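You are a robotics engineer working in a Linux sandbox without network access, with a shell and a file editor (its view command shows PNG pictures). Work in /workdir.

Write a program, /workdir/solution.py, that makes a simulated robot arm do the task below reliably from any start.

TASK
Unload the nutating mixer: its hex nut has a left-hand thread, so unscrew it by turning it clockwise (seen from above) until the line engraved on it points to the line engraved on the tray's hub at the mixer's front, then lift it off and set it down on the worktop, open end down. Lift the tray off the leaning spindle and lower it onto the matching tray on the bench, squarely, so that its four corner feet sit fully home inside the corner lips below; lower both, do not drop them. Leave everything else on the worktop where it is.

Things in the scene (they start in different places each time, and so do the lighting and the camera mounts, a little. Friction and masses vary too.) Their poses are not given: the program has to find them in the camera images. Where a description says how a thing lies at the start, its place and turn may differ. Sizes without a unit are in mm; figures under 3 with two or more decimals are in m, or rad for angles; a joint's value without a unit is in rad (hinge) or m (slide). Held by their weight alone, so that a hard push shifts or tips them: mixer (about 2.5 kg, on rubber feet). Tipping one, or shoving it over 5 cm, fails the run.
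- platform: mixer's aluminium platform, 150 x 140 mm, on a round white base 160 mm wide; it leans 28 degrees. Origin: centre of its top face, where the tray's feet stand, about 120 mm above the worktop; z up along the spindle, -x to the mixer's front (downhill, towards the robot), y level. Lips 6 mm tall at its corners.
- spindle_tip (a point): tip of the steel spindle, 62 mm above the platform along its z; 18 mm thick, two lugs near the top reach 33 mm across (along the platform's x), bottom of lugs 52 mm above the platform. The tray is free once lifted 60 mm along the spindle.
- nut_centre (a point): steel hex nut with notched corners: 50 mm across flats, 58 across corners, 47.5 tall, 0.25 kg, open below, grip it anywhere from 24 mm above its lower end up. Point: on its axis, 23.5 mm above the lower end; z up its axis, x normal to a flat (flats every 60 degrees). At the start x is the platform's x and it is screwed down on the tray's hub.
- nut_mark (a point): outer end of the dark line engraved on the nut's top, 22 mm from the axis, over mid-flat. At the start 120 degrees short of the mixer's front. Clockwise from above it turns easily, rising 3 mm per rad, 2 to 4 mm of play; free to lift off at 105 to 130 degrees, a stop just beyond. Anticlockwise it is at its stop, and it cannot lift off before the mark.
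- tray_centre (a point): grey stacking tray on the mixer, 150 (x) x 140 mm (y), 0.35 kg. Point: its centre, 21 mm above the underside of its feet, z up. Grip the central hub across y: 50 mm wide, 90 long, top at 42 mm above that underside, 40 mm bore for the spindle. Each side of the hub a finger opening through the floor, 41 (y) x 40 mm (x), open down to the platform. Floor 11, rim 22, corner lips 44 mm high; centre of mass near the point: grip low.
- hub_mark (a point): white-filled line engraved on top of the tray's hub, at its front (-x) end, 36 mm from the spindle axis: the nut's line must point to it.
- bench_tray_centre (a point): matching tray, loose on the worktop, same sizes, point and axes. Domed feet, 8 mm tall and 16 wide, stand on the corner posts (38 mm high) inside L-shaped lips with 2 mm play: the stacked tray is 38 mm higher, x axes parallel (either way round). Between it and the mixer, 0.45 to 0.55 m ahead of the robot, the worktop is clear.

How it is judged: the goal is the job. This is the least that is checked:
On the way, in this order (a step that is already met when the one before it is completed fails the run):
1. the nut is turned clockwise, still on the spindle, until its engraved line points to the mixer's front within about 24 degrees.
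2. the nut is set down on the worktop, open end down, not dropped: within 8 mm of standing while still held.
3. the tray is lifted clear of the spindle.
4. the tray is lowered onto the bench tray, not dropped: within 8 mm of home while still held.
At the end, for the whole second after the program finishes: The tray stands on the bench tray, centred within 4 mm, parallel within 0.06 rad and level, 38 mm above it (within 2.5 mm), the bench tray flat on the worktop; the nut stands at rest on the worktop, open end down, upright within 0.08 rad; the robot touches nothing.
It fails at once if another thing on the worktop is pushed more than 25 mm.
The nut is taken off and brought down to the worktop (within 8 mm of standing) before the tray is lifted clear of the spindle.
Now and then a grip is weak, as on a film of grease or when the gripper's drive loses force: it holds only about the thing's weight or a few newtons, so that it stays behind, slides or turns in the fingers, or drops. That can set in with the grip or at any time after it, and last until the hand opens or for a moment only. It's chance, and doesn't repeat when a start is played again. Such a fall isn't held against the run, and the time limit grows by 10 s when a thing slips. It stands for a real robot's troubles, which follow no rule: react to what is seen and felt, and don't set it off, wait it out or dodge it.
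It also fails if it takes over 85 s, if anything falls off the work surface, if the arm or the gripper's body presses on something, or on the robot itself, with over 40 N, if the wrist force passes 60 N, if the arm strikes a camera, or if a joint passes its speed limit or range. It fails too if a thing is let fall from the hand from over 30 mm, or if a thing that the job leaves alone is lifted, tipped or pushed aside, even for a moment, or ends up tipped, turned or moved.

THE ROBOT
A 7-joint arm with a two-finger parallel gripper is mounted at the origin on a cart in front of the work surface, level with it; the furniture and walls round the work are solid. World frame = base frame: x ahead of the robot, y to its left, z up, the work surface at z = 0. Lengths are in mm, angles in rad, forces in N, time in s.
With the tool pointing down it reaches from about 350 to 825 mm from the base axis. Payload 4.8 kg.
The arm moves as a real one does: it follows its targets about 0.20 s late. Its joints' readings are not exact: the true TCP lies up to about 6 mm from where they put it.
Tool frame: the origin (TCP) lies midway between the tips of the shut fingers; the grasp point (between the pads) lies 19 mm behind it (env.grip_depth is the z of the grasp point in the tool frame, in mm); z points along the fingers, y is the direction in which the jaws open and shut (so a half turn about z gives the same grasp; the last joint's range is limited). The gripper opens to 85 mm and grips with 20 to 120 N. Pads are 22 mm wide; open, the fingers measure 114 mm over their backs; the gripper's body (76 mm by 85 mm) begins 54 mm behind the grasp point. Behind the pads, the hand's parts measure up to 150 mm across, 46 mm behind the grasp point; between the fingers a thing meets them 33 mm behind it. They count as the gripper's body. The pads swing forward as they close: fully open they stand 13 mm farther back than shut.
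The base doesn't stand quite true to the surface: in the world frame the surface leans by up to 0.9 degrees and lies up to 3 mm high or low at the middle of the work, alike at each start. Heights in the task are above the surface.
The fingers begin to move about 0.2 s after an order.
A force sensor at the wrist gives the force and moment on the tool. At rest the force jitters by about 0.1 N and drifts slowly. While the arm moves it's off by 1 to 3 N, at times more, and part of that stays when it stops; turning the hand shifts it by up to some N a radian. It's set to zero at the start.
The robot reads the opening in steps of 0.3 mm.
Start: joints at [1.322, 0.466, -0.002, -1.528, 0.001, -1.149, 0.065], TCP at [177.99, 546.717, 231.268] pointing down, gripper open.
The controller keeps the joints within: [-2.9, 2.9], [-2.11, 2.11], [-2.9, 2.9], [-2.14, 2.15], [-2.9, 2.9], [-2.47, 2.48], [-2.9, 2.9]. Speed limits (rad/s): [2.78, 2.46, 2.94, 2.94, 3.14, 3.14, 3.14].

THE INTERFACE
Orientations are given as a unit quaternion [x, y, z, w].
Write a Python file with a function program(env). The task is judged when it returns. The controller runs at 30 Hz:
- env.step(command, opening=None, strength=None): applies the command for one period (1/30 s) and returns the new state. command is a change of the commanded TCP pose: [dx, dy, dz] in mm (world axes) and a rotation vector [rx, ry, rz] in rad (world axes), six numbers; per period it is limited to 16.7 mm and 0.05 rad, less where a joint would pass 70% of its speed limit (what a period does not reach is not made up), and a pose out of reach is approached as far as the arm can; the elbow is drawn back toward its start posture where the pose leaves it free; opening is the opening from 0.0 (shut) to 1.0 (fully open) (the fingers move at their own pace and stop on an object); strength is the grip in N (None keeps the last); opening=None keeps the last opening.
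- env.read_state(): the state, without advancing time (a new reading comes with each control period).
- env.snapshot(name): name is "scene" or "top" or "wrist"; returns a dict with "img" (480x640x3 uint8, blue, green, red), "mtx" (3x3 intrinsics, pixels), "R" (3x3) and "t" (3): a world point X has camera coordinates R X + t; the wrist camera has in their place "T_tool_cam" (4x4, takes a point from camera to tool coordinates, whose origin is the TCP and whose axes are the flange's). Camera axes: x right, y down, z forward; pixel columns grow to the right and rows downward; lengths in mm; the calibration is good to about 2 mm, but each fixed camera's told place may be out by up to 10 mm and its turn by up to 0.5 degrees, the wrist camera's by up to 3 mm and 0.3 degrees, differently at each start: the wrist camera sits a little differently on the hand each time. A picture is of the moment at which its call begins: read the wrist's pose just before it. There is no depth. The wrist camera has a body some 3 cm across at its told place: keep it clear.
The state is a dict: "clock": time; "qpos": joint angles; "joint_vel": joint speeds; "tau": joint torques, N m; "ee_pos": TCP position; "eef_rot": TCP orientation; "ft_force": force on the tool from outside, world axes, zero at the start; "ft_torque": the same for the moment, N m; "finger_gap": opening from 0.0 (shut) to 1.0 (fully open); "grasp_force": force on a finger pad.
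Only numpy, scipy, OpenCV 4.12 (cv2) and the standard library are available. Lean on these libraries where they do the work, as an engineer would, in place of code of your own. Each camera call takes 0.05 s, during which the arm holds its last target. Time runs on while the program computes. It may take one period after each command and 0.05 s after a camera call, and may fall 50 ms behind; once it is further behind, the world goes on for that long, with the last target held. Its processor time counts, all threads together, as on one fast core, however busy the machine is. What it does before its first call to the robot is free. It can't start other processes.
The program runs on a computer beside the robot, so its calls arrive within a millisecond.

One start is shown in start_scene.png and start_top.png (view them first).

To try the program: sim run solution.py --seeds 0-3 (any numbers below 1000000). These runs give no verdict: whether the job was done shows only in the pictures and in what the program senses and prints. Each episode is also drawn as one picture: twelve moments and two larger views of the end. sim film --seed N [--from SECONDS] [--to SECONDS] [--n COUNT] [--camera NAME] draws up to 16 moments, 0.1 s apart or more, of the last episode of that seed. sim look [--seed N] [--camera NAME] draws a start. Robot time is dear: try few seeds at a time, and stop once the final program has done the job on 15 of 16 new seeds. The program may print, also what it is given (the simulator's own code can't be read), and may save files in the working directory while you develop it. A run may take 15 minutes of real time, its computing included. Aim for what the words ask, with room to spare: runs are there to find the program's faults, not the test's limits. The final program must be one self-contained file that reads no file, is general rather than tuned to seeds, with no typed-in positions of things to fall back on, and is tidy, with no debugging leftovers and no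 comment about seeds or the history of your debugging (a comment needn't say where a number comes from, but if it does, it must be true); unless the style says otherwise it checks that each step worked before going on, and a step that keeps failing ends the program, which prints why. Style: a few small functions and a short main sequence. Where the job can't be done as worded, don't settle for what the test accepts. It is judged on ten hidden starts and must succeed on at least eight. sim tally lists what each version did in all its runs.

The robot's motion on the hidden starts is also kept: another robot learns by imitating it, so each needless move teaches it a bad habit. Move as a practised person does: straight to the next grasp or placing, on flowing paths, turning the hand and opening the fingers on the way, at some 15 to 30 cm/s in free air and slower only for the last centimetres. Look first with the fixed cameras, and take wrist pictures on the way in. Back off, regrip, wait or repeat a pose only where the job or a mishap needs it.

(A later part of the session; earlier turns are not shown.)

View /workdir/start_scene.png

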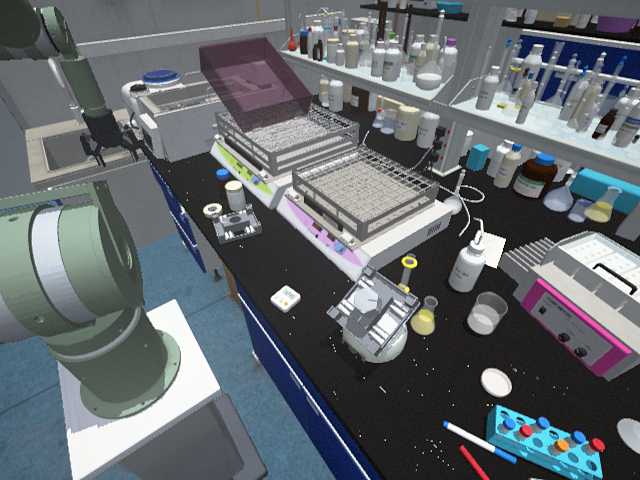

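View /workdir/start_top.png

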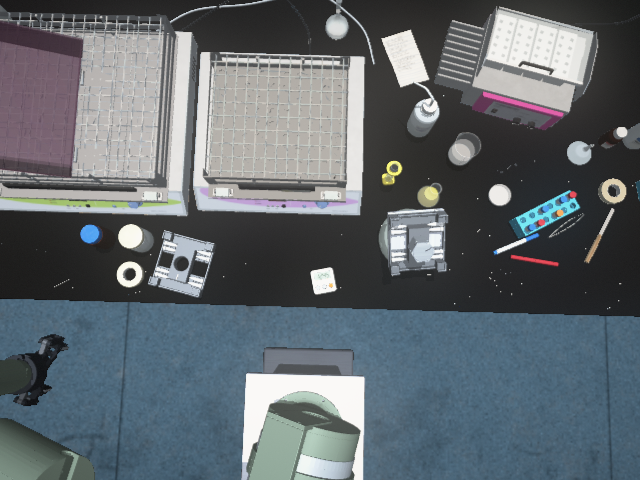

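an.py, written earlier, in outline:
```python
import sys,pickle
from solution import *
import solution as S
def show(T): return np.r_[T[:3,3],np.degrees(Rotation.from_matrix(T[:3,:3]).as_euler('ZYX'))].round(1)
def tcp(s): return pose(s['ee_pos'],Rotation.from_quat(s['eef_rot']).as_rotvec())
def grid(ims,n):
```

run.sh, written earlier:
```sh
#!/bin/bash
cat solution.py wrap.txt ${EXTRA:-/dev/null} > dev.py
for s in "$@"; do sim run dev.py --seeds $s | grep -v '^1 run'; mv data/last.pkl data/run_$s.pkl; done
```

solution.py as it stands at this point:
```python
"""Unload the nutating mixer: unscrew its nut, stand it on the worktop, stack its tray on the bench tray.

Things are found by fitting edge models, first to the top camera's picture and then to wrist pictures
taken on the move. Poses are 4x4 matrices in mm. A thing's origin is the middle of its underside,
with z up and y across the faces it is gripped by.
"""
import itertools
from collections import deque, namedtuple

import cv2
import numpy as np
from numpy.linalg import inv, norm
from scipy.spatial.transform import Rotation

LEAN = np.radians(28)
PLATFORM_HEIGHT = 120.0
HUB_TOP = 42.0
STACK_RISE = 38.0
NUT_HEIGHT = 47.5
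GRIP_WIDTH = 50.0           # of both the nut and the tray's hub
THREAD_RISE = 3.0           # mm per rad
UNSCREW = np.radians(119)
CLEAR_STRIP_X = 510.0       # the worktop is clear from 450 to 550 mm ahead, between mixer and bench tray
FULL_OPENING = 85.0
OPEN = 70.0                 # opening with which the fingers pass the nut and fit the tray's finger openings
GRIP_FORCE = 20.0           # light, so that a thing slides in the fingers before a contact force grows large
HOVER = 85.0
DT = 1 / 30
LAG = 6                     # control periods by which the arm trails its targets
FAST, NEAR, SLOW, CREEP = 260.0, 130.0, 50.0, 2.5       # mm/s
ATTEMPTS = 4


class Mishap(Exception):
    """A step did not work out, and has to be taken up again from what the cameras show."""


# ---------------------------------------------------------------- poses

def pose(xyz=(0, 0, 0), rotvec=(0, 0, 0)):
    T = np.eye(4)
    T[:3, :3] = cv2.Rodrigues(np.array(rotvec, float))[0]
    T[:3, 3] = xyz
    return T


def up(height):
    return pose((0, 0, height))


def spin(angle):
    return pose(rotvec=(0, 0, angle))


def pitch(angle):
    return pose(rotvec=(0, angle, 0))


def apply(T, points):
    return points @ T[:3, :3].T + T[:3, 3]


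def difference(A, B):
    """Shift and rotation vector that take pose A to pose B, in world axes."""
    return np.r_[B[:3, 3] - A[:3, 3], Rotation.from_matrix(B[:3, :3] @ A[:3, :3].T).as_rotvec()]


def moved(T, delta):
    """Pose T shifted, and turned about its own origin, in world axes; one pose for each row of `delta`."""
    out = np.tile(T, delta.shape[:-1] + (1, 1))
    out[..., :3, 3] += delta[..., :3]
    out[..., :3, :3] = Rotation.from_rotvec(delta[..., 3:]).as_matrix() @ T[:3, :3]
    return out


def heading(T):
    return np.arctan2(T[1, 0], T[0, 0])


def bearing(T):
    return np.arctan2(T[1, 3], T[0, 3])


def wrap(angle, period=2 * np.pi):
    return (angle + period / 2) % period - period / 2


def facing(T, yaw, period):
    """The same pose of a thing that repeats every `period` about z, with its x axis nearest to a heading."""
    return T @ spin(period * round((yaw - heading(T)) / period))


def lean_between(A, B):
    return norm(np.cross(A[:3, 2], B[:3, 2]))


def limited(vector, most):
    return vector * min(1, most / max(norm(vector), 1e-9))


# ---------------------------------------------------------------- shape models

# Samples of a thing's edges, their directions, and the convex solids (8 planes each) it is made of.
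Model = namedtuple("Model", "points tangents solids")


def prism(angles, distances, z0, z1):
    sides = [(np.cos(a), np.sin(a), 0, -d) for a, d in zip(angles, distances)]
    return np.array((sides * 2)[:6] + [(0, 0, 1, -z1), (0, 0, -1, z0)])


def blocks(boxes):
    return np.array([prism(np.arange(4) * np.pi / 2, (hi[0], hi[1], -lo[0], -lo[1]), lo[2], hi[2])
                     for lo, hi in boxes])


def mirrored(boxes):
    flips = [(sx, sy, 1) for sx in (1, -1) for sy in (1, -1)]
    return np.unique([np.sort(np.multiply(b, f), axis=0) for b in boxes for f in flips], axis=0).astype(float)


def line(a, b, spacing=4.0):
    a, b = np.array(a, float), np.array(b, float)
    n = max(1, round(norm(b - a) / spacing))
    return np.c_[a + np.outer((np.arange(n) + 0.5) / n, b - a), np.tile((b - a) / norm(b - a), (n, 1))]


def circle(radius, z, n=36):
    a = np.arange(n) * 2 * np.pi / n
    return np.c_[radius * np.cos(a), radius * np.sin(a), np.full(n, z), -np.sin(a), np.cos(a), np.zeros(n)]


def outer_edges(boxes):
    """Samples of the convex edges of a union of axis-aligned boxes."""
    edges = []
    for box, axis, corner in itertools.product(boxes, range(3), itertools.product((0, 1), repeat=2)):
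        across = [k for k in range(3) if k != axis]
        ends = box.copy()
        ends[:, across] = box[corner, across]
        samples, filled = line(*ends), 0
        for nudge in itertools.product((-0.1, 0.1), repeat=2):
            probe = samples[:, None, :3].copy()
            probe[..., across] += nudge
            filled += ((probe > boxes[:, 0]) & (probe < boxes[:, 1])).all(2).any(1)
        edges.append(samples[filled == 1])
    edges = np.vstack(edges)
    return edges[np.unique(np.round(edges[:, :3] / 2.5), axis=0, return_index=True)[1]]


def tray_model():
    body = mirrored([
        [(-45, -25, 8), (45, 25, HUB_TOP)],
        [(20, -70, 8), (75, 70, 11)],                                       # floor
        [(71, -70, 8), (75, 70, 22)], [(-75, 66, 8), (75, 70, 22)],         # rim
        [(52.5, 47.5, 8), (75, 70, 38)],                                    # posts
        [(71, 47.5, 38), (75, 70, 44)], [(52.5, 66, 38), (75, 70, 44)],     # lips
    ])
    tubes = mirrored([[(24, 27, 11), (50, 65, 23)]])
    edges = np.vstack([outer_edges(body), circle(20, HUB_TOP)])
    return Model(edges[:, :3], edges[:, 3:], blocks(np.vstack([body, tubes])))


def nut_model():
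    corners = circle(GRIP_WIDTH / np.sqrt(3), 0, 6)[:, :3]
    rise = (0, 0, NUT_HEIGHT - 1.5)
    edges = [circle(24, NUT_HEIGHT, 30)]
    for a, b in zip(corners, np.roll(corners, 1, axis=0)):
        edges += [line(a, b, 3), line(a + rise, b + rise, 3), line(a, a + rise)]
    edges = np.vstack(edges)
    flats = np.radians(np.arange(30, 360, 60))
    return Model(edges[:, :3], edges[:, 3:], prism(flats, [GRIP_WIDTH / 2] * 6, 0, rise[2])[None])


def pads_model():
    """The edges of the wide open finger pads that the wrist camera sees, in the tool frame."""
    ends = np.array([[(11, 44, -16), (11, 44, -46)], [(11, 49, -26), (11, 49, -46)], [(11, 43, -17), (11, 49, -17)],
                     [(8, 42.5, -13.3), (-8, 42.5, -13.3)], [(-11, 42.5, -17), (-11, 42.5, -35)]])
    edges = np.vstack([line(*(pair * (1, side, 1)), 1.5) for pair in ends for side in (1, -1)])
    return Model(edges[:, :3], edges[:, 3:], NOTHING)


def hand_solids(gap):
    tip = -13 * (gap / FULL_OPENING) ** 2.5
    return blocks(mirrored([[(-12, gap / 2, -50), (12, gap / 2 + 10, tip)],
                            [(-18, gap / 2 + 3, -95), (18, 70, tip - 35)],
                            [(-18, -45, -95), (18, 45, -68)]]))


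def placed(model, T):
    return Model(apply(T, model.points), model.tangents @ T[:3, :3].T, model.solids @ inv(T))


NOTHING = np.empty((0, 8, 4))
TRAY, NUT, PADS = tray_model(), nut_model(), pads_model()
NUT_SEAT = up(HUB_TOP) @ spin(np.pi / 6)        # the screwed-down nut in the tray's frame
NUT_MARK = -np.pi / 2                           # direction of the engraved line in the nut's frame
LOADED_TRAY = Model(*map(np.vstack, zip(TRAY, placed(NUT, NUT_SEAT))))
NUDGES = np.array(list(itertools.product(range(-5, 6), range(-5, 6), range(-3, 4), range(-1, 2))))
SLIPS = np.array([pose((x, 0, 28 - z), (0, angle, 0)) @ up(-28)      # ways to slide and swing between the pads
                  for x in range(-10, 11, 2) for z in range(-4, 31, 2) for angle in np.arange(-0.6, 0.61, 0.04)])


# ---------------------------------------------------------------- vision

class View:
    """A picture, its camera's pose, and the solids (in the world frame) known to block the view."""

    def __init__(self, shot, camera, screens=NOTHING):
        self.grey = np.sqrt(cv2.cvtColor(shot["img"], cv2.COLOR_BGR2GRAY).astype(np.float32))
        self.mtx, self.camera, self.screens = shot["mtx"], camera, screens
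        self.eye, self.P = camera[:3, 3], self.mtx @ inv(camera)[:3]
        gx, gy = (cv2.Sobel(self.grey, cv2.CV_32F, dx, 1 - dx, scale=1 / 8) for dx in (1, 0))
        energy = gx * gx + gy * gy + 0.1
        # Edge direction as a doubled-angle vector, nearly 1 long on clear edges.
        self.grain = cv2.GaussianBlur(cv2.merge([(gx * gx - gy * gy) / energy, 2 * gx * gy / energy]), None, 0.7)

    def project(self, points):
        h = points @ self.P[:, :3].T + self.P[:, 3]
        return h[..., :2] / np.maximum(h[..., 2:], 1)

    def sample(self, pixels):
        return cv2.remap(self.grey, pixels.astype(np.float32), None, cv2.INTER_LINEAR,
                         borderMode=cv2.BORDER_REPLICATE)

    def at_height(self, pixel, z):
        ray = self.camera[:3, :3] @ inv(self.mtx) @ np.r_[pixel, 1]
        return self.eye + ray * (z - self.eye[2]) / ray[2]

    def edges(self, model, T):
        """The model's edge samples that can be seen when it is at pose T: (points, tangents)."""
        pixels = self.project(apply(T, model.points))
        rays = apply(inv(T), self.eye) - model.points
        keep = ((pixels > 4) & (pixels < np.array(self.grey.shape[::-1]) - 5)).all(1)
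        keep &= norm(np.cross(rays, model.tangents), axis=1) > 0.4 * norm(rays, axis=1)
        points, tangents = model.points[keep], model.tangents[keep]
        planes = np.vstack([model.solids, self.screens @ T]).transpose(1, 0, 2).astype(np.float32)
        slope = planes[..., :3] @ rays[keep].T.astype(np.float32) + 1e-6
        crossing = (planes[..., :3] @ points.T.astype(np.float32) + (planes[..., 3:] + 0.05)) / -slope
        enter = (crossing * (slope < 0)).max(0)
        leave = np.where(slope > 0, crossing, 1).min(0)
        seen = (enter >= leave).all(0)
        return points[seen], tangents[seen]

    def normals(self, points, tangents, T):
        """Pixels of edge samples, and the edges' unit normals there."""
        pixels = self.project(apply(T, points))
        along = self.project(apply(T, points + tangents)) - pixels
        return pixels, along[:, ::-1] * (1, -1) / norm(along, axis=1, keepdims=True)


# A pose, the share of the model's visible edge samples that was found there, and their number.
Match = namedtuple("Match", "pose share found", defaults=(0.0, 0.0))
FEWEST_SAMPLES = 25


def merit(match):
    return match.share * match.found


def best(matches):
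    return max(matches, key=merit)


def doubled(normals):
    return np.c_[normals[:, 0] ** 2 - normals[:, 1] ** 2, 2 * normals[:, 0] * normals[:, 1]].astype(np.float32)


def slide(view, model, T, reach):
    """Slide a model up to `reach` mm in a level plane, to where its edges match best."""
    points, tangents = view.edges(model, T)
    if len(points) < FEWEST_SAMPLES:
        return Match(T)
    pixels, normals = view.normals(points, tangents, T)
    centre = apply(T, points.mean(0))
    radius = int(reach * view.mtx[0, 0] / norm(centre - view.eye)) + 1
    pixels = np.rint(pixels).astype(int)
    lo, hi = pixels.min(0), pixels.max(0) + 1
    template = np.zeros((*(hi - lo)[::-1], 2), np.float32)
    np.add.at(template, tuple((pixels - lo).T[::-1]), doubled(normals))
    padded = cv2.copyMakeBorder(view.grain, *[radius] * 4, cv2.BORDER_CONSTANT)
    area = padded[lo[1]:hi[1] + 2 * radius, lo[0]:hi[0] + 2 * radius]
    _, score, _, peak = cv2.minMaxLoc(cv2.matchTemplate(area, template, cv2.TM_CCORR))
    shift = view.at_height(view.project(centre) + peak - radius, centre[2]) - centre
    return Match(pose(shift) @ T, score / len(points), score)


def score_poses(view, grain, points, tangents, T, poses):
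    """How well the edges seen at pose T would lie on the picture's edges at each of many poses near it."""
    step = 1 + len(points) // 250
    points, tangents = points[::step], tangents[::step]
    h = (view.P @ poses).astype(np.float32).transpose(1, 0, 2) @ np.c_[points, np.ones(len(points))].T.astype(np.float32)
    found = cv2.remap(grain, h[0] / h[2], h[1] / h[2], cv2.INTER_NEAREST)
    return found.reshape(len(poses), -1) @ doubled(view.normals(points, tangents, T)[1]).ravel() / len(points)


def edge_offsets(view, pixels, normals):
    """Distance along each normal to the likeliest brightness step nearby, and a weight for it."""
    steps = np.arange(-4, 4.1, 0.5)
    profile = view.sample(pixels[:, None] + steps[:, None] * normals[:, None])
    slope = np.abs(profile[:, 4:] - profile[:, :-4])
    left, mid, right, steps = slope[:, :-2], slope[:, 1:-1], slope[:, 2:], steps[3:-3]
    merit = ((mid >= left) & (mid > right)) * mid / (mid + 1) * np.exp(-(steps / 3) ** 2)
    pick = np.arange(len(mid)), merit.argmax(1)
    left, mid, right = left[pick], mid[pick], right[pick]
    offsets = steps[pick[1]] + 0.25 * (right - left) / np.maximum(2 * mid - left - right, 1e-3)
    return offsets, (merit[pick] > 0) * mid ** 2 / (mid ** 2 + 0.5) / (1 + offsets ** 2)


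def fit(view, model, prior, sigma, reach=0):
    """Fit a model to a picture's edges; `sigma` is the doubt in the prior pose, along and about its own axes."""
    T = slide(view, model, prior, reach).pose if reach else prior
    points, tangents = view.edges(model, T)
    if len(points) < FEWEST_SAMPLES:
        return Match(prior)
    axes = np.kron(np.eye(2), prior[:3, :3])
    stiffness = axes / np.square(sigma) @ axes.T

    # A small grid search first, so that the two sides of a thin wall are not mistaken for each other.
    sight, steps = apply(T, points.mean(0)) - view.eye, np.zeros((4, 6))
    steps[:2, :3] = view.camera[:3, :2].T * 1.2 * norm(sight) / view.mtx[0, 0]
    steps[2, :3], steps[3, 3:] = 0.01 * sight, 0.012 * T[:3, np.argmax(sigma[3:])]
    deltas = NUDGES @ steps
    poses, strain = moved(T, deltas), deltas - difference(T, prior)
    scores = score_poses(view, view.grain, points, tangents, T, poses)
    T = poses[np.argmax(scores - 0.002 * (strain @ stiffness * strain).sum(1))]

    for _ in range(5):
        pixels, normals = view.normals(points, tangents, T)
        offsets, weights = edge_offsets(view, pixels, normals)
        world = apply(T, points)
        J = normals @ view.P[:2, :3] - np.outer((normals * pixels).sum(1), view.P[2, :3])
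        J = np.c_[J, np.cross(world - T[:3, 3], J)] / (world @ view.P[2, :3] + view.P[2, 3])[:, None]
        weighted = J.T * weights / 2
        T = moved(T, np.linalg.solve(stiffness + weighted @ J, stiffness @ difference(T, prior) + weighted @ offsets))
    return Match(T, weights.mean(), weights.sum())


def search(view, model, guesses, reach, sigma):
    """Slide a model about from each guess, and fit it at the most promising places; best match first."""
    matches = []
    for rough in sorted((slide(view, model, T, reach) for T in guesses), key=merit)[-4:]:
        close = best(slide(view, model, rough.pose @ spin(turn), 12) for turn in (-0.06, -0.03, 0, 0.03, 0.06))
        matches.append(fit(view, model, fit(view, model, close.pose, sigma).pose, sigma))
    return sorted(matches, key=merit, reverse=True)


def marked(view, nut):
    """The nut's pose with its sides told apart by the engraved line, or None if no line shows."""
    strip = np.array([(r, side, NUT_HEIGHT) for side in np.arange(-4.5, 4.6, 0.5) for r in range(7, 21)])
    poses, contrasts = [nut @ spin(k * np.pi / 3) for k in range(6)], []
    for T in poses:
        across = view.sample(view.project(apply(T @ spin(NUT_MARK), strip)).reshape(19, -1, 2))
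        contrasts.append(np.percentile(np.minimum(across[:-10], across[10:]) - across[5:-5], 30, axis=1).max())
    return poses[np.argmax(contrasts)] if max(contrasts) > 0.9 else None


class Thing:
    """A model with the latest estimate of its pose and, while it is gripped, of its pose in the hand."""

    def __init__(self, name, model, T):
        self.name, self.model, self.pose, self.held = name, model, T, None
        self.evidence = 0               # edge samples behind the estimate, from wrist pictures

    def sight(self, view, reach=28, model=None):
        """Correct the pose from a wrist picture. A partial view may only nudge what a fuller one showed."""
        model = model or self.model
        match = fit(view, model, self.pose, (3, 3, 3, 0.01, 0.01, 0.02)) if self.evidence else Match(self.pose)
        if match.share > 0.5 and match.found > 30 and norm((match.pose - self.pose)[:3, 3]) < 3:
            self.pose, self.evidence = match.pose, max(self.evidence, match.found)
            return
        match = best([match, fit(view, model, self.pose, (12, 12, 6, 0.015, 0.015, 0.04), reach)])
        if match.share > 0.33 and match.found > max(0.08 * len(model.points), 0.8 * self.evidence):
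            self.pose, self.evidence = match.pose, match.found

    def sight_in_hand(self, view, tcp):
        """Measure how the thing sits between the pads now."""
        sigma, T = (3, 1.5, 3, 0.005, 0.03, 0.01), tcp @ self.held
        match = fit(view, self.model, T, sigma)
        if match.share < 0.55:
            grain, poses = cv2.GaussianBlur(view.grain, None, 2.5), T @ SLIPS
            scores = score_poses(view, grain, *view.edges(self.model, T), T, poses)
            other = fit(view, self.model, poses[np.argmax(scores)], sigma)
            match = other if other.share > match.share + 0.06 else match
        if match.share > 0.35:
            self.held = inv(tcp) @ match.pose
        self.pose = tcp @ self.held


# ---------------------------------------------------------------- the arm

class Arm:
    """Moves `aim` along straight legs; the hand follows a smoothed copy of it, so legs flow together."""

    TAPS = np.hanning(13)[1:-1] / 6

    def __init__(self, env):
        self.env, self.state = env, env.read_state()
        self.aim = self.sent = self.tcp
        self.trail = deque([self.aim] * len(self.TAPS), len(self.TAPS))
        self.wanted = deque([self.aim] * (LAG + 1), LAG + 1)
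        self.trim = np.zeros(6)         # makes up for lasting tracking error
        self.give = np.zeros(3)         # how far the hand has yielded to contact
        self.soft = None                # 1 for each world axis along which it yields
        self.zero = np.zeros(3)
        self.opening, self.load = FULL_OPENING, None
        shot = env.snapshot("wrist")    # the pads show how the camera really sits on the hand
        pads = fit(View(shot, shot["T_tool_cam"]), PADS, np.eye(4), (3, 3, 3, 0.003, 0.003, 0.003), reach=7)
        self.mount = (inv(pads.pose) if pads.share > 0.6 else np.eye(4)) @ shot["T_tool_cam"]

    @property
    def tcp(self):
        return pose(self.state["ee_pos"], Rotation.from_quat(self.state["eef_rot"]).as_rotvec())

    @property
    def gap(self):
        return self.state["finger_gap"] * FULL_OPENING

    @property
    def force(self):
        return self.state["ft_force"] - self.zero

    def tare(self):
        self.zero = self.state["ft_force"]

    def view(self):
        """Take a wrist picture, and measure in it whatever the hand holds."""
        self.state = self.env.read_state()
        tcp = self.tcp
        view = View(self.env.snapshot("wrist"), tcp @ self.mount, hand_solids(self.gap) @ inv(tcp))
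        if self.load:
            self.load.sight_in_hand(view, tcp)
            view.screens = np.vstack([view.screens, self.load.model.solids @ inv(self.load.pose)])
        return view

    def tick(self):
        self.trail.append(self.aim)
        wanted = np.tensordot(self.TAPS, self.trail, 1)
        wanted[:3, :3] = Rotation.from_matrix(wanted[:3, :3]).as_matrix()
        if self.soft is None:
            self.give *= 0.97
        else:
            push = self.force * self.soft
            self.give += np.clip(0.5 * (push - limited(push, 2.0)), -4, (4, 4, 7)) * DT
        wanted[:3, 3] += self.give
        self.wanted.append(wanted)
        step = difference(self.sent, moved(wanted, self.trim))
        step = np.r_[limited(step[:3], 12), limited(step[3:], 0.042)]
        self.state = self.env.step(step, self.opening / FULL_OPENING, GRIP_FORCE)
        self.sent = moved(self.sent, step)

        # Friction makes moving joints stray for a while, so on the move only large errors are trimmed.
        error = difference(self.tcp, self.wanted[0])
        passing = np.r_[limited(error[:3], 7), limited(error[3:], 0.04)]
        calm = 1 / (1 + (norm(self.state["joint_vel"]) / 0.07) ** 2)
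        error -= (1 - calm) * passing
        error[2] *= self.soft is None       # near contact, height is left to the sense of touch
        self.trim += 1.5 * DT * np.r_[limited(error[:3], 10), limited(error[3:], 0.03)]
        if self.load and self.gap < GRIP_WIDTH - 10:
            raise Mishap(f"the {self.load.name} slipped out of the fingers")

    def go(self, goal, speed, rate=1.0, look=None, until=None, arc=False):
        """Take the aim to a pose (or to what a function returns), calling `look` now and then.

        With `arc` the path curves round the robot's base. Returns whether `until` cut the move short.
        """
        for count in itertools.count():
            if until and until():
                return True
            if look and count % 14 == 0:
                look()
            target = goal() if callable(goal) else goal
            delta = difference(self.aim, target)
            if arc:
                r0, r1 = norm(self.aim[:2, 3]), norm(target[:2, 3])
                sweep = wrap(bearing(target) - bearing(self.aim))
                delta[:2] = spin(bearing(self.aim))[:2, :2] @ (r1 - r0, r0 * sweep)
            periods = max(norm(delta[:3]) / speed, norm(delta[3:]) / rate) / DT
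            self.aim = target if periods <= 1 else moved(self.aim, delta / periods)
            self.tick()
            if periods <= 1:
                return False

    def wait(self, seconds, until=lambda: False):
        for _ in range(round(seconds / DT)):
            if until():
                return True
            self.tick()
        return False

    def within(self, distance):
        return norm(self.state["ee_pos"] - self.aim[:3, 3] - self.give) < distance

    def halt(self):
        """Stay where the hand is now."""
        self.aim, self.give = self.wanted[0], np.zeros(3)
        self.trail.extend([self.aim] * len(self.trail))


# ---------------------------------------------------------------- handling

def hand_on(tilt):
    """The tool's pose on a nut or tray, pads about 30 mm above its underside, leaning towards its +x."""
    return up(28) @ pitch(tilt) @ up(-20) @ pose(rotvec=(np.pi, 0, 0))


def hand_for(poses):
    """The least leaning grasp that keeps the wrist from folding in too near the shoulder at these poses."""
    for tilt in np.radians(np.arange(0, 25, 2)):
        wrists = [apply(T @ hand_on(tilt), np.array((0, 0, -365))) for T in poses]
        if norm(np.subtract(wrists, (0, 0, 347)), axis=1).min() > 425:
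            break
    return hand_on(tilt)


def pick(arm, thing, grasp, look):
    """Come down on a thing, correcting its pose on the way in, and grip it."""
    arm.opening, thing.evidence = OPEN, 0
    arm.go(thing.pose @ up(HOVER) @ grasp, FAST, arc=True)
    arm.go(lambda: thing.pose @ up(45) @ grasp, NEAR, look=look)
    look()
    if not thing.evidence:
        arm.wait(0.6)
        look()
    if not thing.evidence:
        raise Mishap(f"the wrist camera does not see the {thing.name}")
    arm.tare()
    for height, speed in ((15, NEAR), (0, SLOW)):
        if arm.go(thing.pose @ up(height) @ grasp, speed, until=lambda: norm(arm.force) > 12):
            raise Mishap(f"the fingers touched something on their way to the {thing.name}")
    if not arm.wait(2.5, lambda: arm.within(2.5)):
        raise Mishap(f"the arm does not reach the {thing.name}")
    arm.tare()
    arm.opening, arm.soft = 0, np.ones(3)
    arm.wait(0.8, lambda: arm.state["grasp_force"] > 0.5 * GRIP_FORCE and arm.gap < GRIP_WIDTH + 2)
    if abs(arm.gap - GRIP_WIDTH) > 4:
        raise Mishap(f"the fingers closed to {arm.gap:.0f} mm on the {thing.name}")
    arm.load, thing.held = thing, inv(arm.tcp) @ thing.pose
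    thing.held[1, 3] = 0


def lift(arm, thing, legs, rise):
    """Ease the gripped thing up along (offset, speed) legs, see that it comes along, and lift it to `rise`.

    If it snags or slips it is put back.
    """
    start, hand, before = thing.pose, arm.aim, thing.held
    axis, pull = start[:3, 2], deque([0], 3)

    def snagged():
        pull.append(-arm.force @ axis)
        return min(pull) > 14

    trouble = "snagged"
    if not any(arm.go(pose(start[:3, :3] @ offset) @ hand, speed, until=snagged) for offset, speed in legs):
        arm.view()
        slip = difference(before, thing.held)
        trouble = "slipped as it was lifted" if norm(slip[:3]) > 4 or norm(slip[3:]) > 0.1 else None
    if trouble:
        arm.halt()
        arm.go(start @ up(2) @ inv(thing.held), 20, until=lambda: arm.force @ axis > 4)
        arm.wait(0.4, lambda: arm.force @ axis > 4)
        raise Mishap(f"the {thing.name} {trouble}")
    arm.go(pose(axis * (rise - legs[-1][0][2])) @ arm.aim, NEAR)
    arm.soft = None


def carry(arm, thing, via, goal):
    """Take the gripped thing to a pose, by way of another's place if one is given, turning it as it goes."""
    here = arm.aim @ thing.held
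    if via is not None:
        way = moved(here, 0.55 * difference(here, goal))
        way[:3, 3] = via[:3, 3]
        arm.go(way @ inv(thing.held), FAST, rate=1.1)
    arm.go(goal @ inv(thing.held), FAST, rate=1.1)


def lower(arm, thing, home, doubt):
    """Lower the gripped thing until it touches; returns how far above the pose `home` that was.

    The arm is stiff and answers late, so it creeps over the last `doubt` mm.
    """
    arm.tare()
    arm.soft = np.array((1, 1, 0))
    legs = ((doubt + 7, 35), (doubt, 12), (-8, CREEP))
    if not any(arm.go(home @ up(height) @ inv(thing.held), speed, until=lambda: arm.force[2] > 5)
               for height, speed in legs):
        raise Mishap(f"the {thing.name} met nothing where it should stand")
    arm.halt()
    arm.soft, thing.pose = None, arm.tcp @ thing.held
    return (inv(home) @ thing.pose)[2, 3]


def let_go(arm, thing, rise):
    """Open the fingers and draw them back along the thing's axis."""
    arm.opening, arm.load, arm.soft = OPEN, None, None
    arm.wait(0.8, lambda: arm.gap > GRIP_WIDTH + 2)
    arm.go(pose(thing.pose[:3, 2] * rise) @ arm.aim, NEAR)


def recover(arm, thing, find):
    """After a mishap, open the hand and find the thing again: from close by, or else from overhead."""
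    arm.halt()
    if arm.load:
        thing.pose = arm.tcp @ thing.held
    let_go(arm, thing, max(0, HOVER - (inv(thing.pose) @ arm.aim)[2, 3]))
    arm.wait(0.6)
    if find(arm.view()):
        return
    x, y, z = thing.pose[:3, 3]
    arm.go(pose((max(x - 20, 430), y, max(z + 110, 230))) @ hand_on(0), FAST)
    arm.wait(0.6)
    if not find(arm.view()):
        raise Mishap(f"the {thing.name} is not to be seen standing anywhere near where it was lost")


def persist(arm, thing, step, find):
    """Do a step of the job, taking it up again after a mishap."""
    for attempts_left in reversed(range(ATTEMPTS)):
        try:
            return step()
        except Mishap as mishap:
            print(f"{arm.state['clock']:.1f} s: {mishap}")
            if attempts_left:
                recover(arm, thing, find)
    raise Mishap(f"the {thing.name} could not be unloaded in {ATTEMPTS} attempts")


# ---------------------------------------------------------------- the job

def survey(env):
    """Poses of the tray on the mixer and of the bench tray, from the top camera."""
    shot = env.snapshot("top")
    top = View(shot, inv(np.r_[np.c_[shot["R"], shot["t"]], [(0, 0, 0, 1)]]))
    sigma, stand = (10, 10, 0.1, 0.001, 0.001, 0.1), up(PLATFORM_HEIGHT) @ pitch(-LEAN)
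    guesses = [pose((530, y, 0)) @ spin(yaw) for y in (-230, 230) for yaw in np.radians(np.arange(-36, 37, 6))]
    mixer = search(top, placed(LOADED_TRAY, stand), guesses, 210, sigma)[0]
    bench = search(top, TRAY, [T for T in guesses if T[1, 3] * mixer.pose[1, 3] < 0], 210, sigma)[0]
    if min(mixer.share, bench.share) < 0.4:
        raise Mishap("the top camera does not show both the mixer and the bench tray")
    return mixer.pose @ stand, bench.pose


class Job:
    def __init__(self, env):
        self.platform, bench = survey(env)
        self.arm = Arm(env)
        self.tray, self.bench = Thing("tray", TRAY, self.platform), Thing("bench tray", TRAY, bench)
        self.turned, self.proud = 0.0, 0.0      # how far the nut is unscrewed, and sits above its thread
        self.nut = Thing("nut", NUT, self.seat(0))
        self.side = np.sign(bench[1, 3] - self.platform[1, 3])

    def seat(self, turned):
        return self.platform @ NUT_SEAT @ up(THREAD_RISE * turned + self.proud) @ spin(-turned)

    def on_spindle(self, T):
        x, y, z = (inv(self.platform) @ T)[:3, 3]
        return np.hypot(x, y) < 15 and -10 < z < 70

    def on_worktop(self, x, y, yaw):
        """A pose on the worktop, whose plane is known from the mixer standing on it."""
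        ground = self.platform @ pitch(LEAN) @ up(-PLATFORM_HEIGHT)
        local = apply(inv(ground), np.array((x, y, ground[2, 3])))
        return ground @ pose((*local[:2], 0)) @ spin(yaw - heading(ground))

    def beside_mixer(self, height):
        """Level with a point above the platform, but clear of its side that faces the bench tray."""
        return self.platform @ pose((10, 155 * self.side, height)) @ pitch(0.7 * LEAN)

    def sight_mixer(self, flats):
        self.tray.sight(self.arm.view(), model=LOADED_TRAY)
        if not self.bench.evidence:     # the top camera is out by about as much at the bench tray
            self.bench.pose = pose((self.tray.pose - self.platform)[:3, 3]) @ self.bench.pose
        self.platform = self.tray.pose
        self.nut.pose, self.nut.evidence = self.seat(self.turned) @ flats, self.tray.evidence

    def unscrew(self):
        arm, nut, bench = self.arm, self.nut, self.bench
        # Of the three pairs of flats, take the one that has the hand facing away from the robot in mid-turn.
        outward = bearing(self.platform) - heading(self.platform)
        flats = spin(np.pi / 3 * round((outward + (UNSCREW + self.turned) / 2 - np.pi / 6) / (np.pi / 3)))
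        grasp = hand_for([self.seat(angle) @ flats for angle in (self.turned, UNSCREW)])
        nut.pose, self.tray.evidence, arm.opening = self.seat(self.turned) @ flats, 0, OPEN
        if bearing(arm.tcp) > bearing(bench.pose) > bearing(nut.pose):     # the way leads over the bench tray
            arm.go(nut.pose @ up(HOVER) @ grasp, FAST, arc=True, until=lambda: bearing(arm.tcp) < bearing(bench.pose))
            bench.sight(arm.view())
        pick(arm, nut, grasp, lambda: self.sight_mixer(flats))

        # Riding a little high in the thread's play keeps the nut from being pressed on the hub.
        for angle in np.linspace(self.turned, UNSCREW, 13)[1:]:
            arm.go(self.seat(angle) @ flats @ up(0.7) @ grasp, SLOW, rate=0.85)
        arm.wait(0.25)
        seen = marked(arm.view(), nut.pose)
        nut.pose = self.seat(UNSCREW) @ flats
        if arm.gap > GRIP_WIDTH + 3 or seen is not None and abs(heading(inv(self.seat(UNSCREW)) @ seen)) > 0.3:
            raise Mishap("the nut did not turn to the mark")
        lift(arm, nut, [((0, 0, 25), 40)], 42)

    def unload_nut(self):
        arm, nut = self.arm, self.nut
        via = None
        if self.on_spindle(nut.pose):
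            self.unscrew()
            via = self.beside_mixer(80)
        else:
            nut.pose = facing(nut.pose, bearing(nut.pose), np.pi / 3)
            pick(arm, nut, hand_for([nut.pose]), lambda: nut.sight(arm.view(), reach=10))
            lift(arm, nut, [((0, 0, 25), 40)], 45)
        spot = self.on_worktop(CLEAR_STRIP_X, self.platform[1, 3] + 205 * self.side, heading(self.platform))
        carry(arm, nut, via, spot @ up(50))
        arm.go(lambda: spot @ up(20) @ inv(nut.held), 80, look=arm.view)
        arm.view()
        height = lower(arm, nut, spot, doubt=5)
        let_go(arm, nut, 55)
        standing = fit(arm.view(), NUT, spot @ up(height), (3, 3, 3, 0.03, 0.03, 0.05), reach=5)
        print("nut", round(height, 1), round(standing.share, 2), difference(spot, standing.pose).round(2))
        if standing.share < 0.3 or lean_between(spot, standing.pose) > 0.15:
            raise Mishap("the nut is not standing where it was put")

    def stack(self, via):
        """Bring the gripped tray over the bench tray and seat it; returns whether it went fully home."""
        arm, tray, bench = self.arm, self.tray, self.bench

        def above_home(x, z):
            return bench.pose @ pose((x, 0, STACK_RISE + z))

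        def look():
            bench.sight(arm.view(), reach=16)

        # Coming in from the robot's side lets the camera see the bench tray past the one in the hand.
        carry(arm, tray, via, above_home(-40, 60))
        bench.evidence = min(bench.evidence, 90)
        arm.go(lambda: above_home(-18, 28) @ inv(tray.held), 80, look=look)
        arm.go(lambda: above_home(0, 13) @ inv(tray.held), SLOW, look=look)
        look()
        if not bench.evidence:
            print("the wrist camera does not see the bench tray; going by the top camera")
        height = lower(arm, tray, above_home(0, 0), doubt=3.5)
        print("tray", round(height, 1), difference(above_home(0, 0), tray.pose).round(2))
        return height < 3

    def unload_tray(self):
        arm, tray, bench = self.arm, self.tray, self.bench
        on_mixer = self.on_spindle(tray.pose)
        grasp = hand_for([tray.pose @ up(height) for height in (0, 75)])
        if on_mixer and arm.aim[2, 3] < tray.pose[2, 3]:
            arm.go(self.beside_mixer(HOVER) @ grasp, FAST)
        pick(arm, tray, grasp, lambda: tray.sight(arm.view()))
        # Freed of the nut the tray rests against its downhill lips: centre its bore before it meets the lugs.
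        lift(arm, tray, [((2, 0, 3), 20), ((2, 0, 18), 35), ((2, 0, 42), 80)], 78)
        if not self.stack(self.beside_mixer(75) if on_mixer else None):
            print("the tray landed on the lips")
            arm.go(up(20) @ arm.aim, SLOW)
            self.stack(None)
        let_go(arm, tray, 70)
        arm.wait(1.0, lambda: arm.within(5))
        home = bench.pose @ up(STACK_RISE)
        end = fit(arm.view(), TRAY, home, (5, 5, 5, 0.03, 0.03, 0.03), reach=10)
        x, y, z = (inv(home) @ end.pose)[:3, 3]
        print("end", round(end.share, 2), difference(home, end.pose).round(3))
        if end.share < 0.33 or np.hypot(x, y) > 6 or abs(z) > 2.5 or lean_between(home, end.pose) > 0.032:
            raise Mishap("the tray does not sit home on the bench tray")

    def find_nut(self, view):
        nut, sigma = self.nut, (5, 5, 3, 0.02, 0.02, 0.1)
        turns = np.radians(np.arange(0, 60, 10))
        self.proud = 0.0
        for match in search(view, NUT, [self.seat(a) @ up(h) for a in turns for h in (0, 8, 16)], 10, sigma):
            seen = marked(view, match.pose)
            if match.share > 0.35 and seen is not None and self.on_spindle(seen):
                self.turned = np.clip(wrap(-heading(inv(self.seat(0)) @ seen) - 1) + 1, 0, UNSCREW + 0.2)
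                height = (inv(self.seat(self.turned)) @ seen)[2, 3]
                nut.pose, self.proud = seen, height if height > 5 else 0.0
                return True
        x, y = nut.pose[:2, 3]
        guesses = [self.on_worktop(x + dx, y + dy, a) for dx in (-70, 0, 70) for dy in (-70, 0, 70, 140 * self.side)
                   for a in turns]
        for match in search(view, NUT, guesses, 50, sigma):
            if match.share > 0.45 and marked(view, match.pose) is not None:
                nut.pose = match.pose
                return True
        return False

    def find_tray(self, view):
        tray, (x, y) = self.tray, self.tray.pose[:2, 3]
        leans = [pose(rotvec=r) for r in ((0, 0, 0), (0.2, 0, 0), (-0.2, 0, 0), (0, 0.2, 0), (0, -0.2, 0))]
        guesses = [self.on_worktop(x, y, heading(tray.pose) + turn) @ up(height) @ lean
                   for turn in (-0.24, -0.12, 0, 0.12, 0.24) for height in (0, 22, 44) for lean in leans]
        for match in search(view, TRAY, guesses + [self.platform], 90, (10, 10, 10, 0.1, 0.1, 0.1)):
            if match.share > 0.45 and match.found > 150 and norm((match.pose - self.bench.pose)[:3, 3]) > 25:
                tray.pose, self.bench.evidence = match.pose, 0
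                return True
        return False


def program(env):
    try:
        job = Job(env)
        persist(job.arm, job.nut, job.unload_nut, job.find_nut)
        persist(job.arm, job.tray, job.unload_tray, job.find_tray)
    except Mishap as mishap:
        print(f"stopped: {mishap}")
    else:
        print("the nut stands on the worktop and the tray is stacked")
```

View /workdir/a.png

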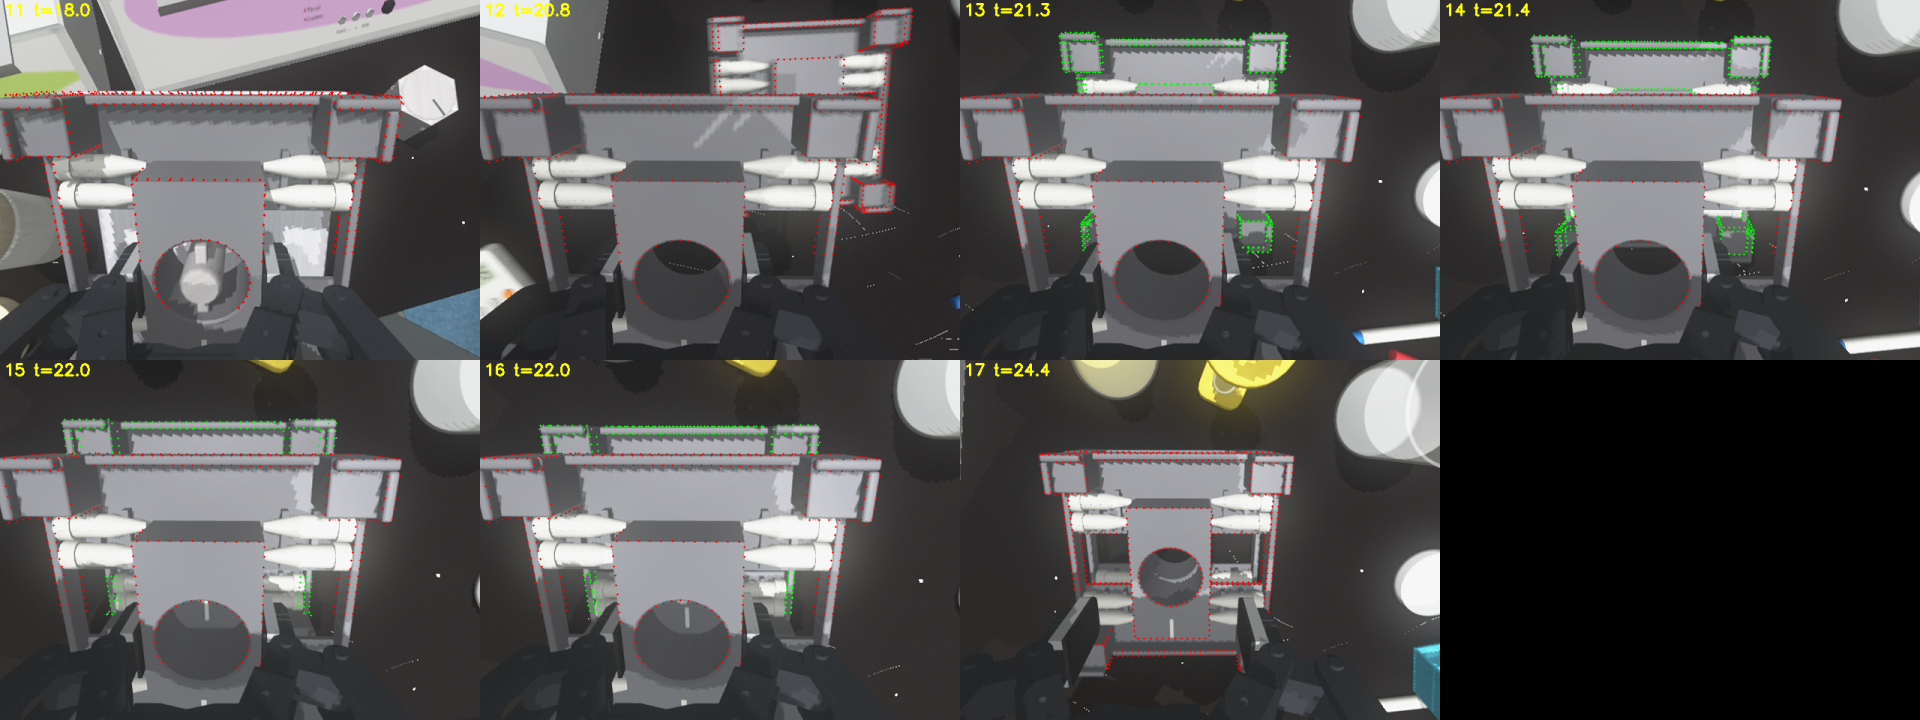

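```bash
cd /workdir; python3 - <<'E'
s=open('tail.py').read()
def cut(a,b,new):
    global s
    i=s.index(a);j=s.index(b,i) if b else len(s);s=s[:i]+new+s[j:]
def rep(a,b,n=1):
    global s
    assert s.count(a)>=1,a
    s=s.replace(a,b)
cut("def edge_offsets(","def search(",'''def edge_offsets(view, points, tangents, T):
    """For each edge sample: pixels to the likeliest brightness step across it, a weight, and d(pixels)/d(pose)."""
    pixels, normals = view.normals(points, tangents, T)
    steps = np.arange(-4, 4.1, 0.5)
    profile = view.sample(pixels[:, None] + steps[:, None] * normals[:, None])
    slope = np.abs(profile[:, 4:] - profile[:, :-4])
    left, mid, right, steps = slope[:, :-2], slope[:, 1:-1], slope[:, 2:], steps[3:-3]
    appeal = ((mid >= left) & (mid > right)) * mid / (mid + 1) * np.exp(-(steps / 3) ** 2)
    peak = np.arange(len(mid)), appeal.argmax(1)
    left, mid, right = left[peak], mid[peak], right[peak]
    offsets = steps[peak[1]] + 0.25 * (right - left) / np.maximum(2 * mid - left - right, 1e-3)
    weights = (appeal[peak] > 0) * mid ** 2 / (mid ** 2 + 0.5) / (1 + offsets ** 2)
    world = apply(T, points)
    J = normals @ view.P[:2, :3] - np.outer((normals * pixels).sum(1), view.P[2, :3])
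    return offsets, weights, np.c_[J, np.cross(world - T[:3, 3], J)] / (world @ view.P[2, :3] + view.P[2, 3])[:, None]


def fit(views, model, prior, sigma, reach=0):
    """Fit a model to the edges in some pictures, first sliding it up to `reach` mm in the last of them.

    `sigma` is the doubt in the prior pose, along and about its own axes.
    """
    T = slide(views[-1], model, prior, reach).pose if reach else prior
    seen = [(view, *view.edges(model, T)) for view in views]
    seen = [entry for entry in seen if len(entry[1]) >= FEWEST_SAMPLES]
    if not seen:
        return Match(prior)
    axes = np.kron(np.eye(2), prior[:3, :3])
    stiffness = axes / np.square(sigma) @ axes.T

    # A small grid search first, so that the two sides of a thin wall are not mistaken for each other.
    view, points, _ = seen[-1]
    sight, steps = apply(T, points.mean(0)) - view.eye, np.zeros((4, 6))
    steps[:2, :3] = view.camera[:3, :2].T * 1.2 * norm(sight) / view.mtx[0, 0]
    steps[2, :3], steps[3, 3:] = 0.01 * sight, 0.012 * T[:3, np.argmax(sigma[3:])]
    deltas = NUDGES @ steps
    poses, strain = moved(T, deltas), deltas - difference(T, prior)
    scores = np.mean([score_poses(*entry, T, poses) for entry in seen], axis=0)
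    T = poses[np.argmax(scores - 0.002 * (strain @ stiffness * strain).sum(1))]

    for _ in range(5):
        offsets, weights, J = map(np.concatenate, zip(*(edge_offsets(*entry, T) for entry in seen)))
        weighted = J.T * weights / 2
        T = moved(T, np.linalg.solve(stiffness + weighted @ J, stiffness @ difference(T, prior) + weighted @ offsets))
    return Match(T, weights.mean(), weights.sum())


''')
rep("def score_poses(view, grain, points, tangents, T, poses):","def score_poses(view, points, tangents, T, poses, blur=0):")
rep("    step = 1 + len(points) // 250\n","    grain = cv2.GaussianBlur(view.grain, None, blur) if blur else view.grain\n    step = 1 + len(points) // 250\n")
rep("""            grain, poses = cv2.GaussianBlur(view.grain, None, 2.5), T @ SLIPS
            scores = score_poses(view, grain, *view.edges(self.model, T), T, poses)""","""            poses = T @ SLIPS
            scores = score_poses(view, *view.edges(self.model, T), T, poses, blur=2.5)""")
rep("fit(view, model, fit(view, model,","fit([view], model, fit([view], model,")
rep("fit(view, self.model,","fit([view], self.model,")
rep('fit(View(shot, shot["T_tool_cam"]),','fit([View(shot, shot["T_tool_cam"])],')
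rep("fit(arm.view(),","fit([arm.view()],")
cut("        self.evidence = 0  ","    def sight_in_hand",'''        self.look_afresh()

    def look_afresh(self):
        self.views, self.sighted = [], False

    def sight(self, view, reach=28, model=None):
        """Add a wrist picture, and correct the pose to what all those taken on this approach show."""
        model, sigma = model or self.model, (10, 10, 6, 0.015, 0.015, 0.04)
        self.views.append(view)
        match = best(fit(self.views, model, self.pose, sigma, span) for span in ((0, reach) if self.sighted else (reach,)))
        if match.share > 0.33 and match.found > 0.08 * len(model.points):
            self.pose, self.sighted = match.pose, True

''')
rep("    arm.opening, thing.evidence = OPEN, 0\n","    arm.opening = OPEN\n    thing.look_afresh()\n")
rep("thing.evidence","thing.sighted")
rep("self.bench.evidence:","self.bench.sighted:")
rep("self.nut.evidence = self.seat(self.turned) @ flats, self.tray.evidence","self.nut.sighted = self.seat(self.turned) @ flats, self.tray.sighted")
rep("nut.pose, self.tray.evidence, arm.opening = self.seat(self.turned) @ flats, 0, OPEN","nut.pose, arm.opening = self.seat(self.turned) @ flats, OPEN\n        self.tray.look_afresh()")
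rep("bench.evidence = min(bench.evidence, 90)","bench.look_afresh()")
rep("""        if not bench.evidence:
            print("the wrist camera does not see the bench tray; going by the top camera")""","""        if not bench.sighted:
            print("the bench tray is hidden from the wrist camera: going by the earlier pictures")""")
rep("tray.pose, self.bench.evidence = match.pose, 0","tray.pose = match.pose")
rep("return height < 3","return height < 1.4")
rep("abs(z) > 2.5 or lean_between(home, end.pose) > 0.032","abs(z) > 1.8 or lean_between(home, end.pose) > 0.025")
rep("pose((10, 155 * self.side","pose((30, 155 * self.side")
rep("""    arm.opening, arm.soft = 0, np.ones(3)
""","""    arm.soft = np.ones(3)
    for arm.opening in np.arange(GRIP_WIDTH + 7, GRIP_WIDTH - 2, -1.5):     # meet it gently
        arm.tick()
    arm.opening = 0
""")
open('tail.py','w').write(s)
w=open('wrap.txt').read().replace("view.camera,view.screens","view[-1].camera,view[-1].screens");open('wrap.txt','w').write(w)
E
cat head.py tail.py > solution.py
cat > t10.py <<'E'
from an import *
import time
for s in sys.argv[1:]:
    L=load(s);F={}
    for i,n,cam,scr,prior,m,sg in L['fits']:
        if n=='TRAY' and prior[2,3]<10 and len(scr)>20 and i not in F: F[i]=(cam,scr,prior)
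    first=next(iter(F.values()))[2];end=L['fits'][-1][5];end=end[0] if np.ndim(end[0]) else end[1];print(s,'final top',show(end@up(-38)))
    for off in ((0,0,0),(7,-7,3),(-8,5,-3)):
        th=Thing('b',TRAY,pose(off)@first);o=[]
        for i,(cam,scr,_) in F.items():
            t=time.process_time();th.sight(View(L['shots'][i][2],cam,scr),16);o.append(f"{th.pose[:3,3].round(1)}{'' if th.sighted else '?'}")
        print('  ',*o,show(th.pose)[3:],round(time.process_time()-t,2))
E
OMP_NUM_THREADS=1 python3 t10.py 100 9 7 11 14 101 103 105
```

```text
100 final top [ 624.8 -293.1   -7.9   16.2    0.9    0.6]
   [ 626.4 -295.7   -9.6] [ 625.  -291.5   -8.7] [ 624.9 -291.3   -8.7] [ 624.9 -291.2   -9. ] [ 625.  -291.1   -9.1] [16.4  0.9  0.7] 0.26
   [ 626.3 -295.6   -9.4] [ 625.  -291.6   -8.6] [ 624.9 -291.3   -8.7] [ 624.9 -291.2   -9. ] [ 625.  -291.1   -9.1] [16.4  0.9  0.7] 0.24
   [ 626.4 -295.7   -9.5] [ 625.  -291.5   -8.7] [ 624.9 -291.3   -8.8] [ 624.9 -291.2   -9. ] [ 625.  -291.1   -9.1] [16.4  0.9  0.7] 0.2
9 final top [525.4 111.8  -6.9  16.8   1.    0.4]
   [525.  111.9  -7.1] [525.2 111.1  -6. ] [525.2 111.1  -6. ] [525.2 111.1  -6. ] [16.7  0.9  0.4] 0.17
   [524.8 112.4  -7.8] [525.3 111.1  -6. ] [525.3 111.1  -6. ] [525.3 111.1  -6. ] [16.8  0.9  0.4] 0.23
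   [525.  112.   -7.3] [525.2 111.1  -6. ] [525.2 111.1  -6. ] [525.2 111.1  -6. ] [16.8  0.9  0.4] 0.18
7 final top [537.4 245.7  -7.5  13.1   1.1   0.1]
   [538.3 244.6  -7.5] [538.4 244.2  -7.1] [538.4 244.2  -7.1] [538.4 244.2  -7.1] [538.4 244.2  -7.1] [13.   1.   0.1] 0.22
   [538.4 244.4  -7.3] [538.4 244.2  -7.2] [538.4 244.2  -7.2] [538.4 244.2  -7.2] [538.4 244.2  -7.2] [13.1  1.1  0.1] 0.21
   [538.4 244.4  -7.2] [538.4 244.2  -7.1] [538.4 244.2  -7.1] [538.4 244.2  -7.1] [538.4 244.2  -7.1] [13.   1.   0.1] 0.2
11 final top [ 549.8 -283.3   -7.2  -14.7    1.1    0. ]
   [ 550.5 -285.    -5.1] [ 550.5 -284.7   -7.1] [ 550.4 -284.4   -7.6] [ 550.5 -284.2   -7.8] [-14.7   1.2   0.2] 0.18
   [ 550.4 -284.8   -4.8] [ 550.4 -284.7   -7.1] [ 550.5 -284.3   -7.6] [ 550.5 -284.2   -7.9] [-14.7   1.2   0.2] 0.18
   [ 550.4 -284.9   -5. ] [ 550.5 -284.7   -7.1] [ 550.4 -284.4   -7.5] [ 550.5 -284.2   -7.8] [-14.7   1.2   0.2] 0.19
14 final top [418.8 279.9  -5.9   8.6   1.1   0.3]
   [419.  279.6  -5. ] [419.1 279.3  -4.8] [419.1 279.3  -5. ] [419.2 279.3  -5.2] [419.2 279.2  -5.4] [8.6 0.8 0.5] 0.21
   [419.  279.6  -5. ] [419.1 279.3  -4.8] [419.1 279.3  -5. ] [419.2 279.3  -5.2] [419.2 279.2  -5.4] [8.6 0.8 0.5] 0.21
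   [418.9 279.7  -5.2] [419.1 279.3  -4.9] [419.1 279.3  -5. ] [419.2 279.3  -5.2] [419.2 279.2  -5.4] [8.6 0.8 0.5] 0.21
101 final top [509.7 194.6  -6.5  -5.4   1.2   0. ]
   [510.3 195.5  -6.5] [510.7 195.1  -6.2] [510.7 195.   -6.1] [510.8 195.   -6. ] [-5.2  1.  -0.2] 0.18
   [510.3 195.5  -6.4] [510.7 195.1  -6.2] [510.7 195.   -6.1] [510.8 195.   -6. ] [-5.2  1.  -0.2] 0.22
   [510.3 195.5  -6.5] [510.7 195.1  -6.2] [510.7 195.   -6.1] [510.8 195.   -6. ] [-5.2  1.  -0.2] 0.18
103 final top [463.7 166.4  -6.3   6.4   1.3   0.2]
   [463.8 166.2  -5.9] [463.8 166.   -5.7] [463.9 165.8  -5.6] [463.9 165.8  -5.6] [ 6.4  0.8 -0.2] 0.18
   [463.7 166.2  -5.9] [463.8 166.   -5.7] [463.9 165.8  -5.6] [463.9 165.8  -5.6] [ 6.4  0.9 -0.2] 0.16
   [463.8 166.3  -6. ] [463.8 166.   -5.7] [463.9 165.8  -5.6] [463.9 165.8  -5.6] [ 6.4  0.9 -0.2] 0.16
105 final top [ 511.4 -333.3   -6.7    1.9    0.9    0.4]
   [ 513.  -335.6   -7.2] [ 512.9 -335.1   -6.5] [ 512.8 -334.8   -6.3] [ 512.8 -334.6   -6.4] [ 1.9  0.6 -0. ] 0.16
   [ 512.9 -335.6   -7.2] [ 512.9 -335.    -6.5] [ 512.8 -334.8   -6.3] [ 512.8 -334.6   -6.4] [ 1.9  0.6 -0. ] 0.17
   [ 512.9 -335.6   -7.2] [ 512.9 -335.    -6.5] [ 512.8 -334.8   -6.3] [ 512.8 -334.6   -6.4] [ 1.9  0.6 -0. ] 0.16
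```

```bash
cd /workdir; python3 - <<'E'
s=open('tail.py').read()
def rep(a,b):
    global s
    assert a in s,a
    s=s.replace(a,b)
rep("""        for count in itertools.count():
            if until and until():
                return True
            if look and count % 14 == 0:""","""        while True:
            if until and until():
                return True
            if look and self.state["clock"] > self.looked + 0.45:""")
rep("""        tcp = self.tcp
        view = View(""","""        tcp, self.looked = self.tcp, self.state["clock"]
        view = View(""")
rep("self.opening, self.load = FULL_OPENING, None","self.opening, self.load, self.looked = FULL_OPENING, None, 0.0")
rep("""        self.views.append(view)
        match = best(fit(self.views, model, self.pose, sigma, span) for span in ((0, reach) if self.sighted else (reach,)))
""","""        self.views = self.views[-3:] + [view]
        spans = ((reach,), (0, reach), (0,))[min(self.sighted, 2)]
        match = best(fit(self.views, model, self.pose, sigma, span) for span in spans)
""")
rep("self.pose, self.sighted = match.pose, True","self.pose, self.sighted = match.pose, self.sighted + 1")
rep("self.views, self.sighted = [], False","self.views, self.sighted = [], 0")
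open('tail.py','w').write(s)
E
cat > stage.py <<'E'
import sys
open('extra.txt','w').write('''
_EV=%s   # (thing, condition, ticks loose or 0 = until the hand opens)
_st=dict(left=0,on=False);_s0=_Env.step
def _step(s,c,o=None,st=None):
    a=_L['arm']
    if _EV and not _st['on'] and a.load and a.load.name==_EV[0][0]:
        if _st.get('load') is not a.load: _st.update(load=a.load,p0=a.tcp[:3,3],t0=a.state['clock'])
        p=a.tcp[:3,3];d=p-_st['p0'];t=a.state['clock']-_st['t0']
        if eval(_EV[0][1]): e=_EV.pop(0);_st.update(on=True,left=e[2] or 9999,load=None);print('STAGED',e,round(a.state['clock'],2))
    if _st['on']:
        _st['left']-=1
        if _st['left']<0 or o>.7: _st['on']=False;_st['fake']=8 if o<.7 else 0
        else: o=52/85
    r=dict(_s0(s,c,o,st))
    if _st['on'] or _st.get('fake',0)>0: r['finger_gap']=min(r['finger_gap'],49.5/85);_st['fake']=_st.get('fake',0)-1
    return r
_Env.step=_step
'''%sys.argv[1])
E
python3 stage.py "[('nut','t>2.3',0),('tray','t>0.05',0)]"; EXTRA=extra.txt ./run.sh 2
python3 stage.py "[('nut','p[2]<125',8),('tray','abs(d[1])>300',8)]"; EXTRA=extra.txt ./run.sh 3
```

```text
seed 2: ran (20.13 s, 0.9 s of it while the program computed)
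  peaks (forces smoothed over 0.04 s; joint_speed as a share of its limit): {'wrist_N': 23.39, 'joint_speed': 0.43}
  printed:
    STAGED ('nut', 't>2.3', 0) 6.02
    15.5 s: the nut met nothing where it should stand
    stopped: the nut is not to be seen standing anywhere near where it was lost
seed 2 drawn, picture: /workdir/pics/film_38_2.png
seed 3: ran (36.38 s, 1.72 s of it while the program computed)
  peaks (forces smoothed over 0.04 s; joint_speed as a share of its limit): {'wrist_N': 50.89, 'joint_speed': 0.44}
  printed:
    STAGED ('nut', 'p[2]<125', 8) 13.19
    13.8 s: the nut slipped out of the fingers
    nut 0.3 0.61 [ 0.05  0.26  0.88 -0.    0.   -0.  ]
    STAGED ('tray', 'abs(d[1])>300', 8) 30.67
    31.2 s: the tray slipped out of the fingers
    stopped: the tray is not to be seen standing anywhere near where it was lost
seed 3 drawn, picture: /workdir/pics/film_39_3.png
```

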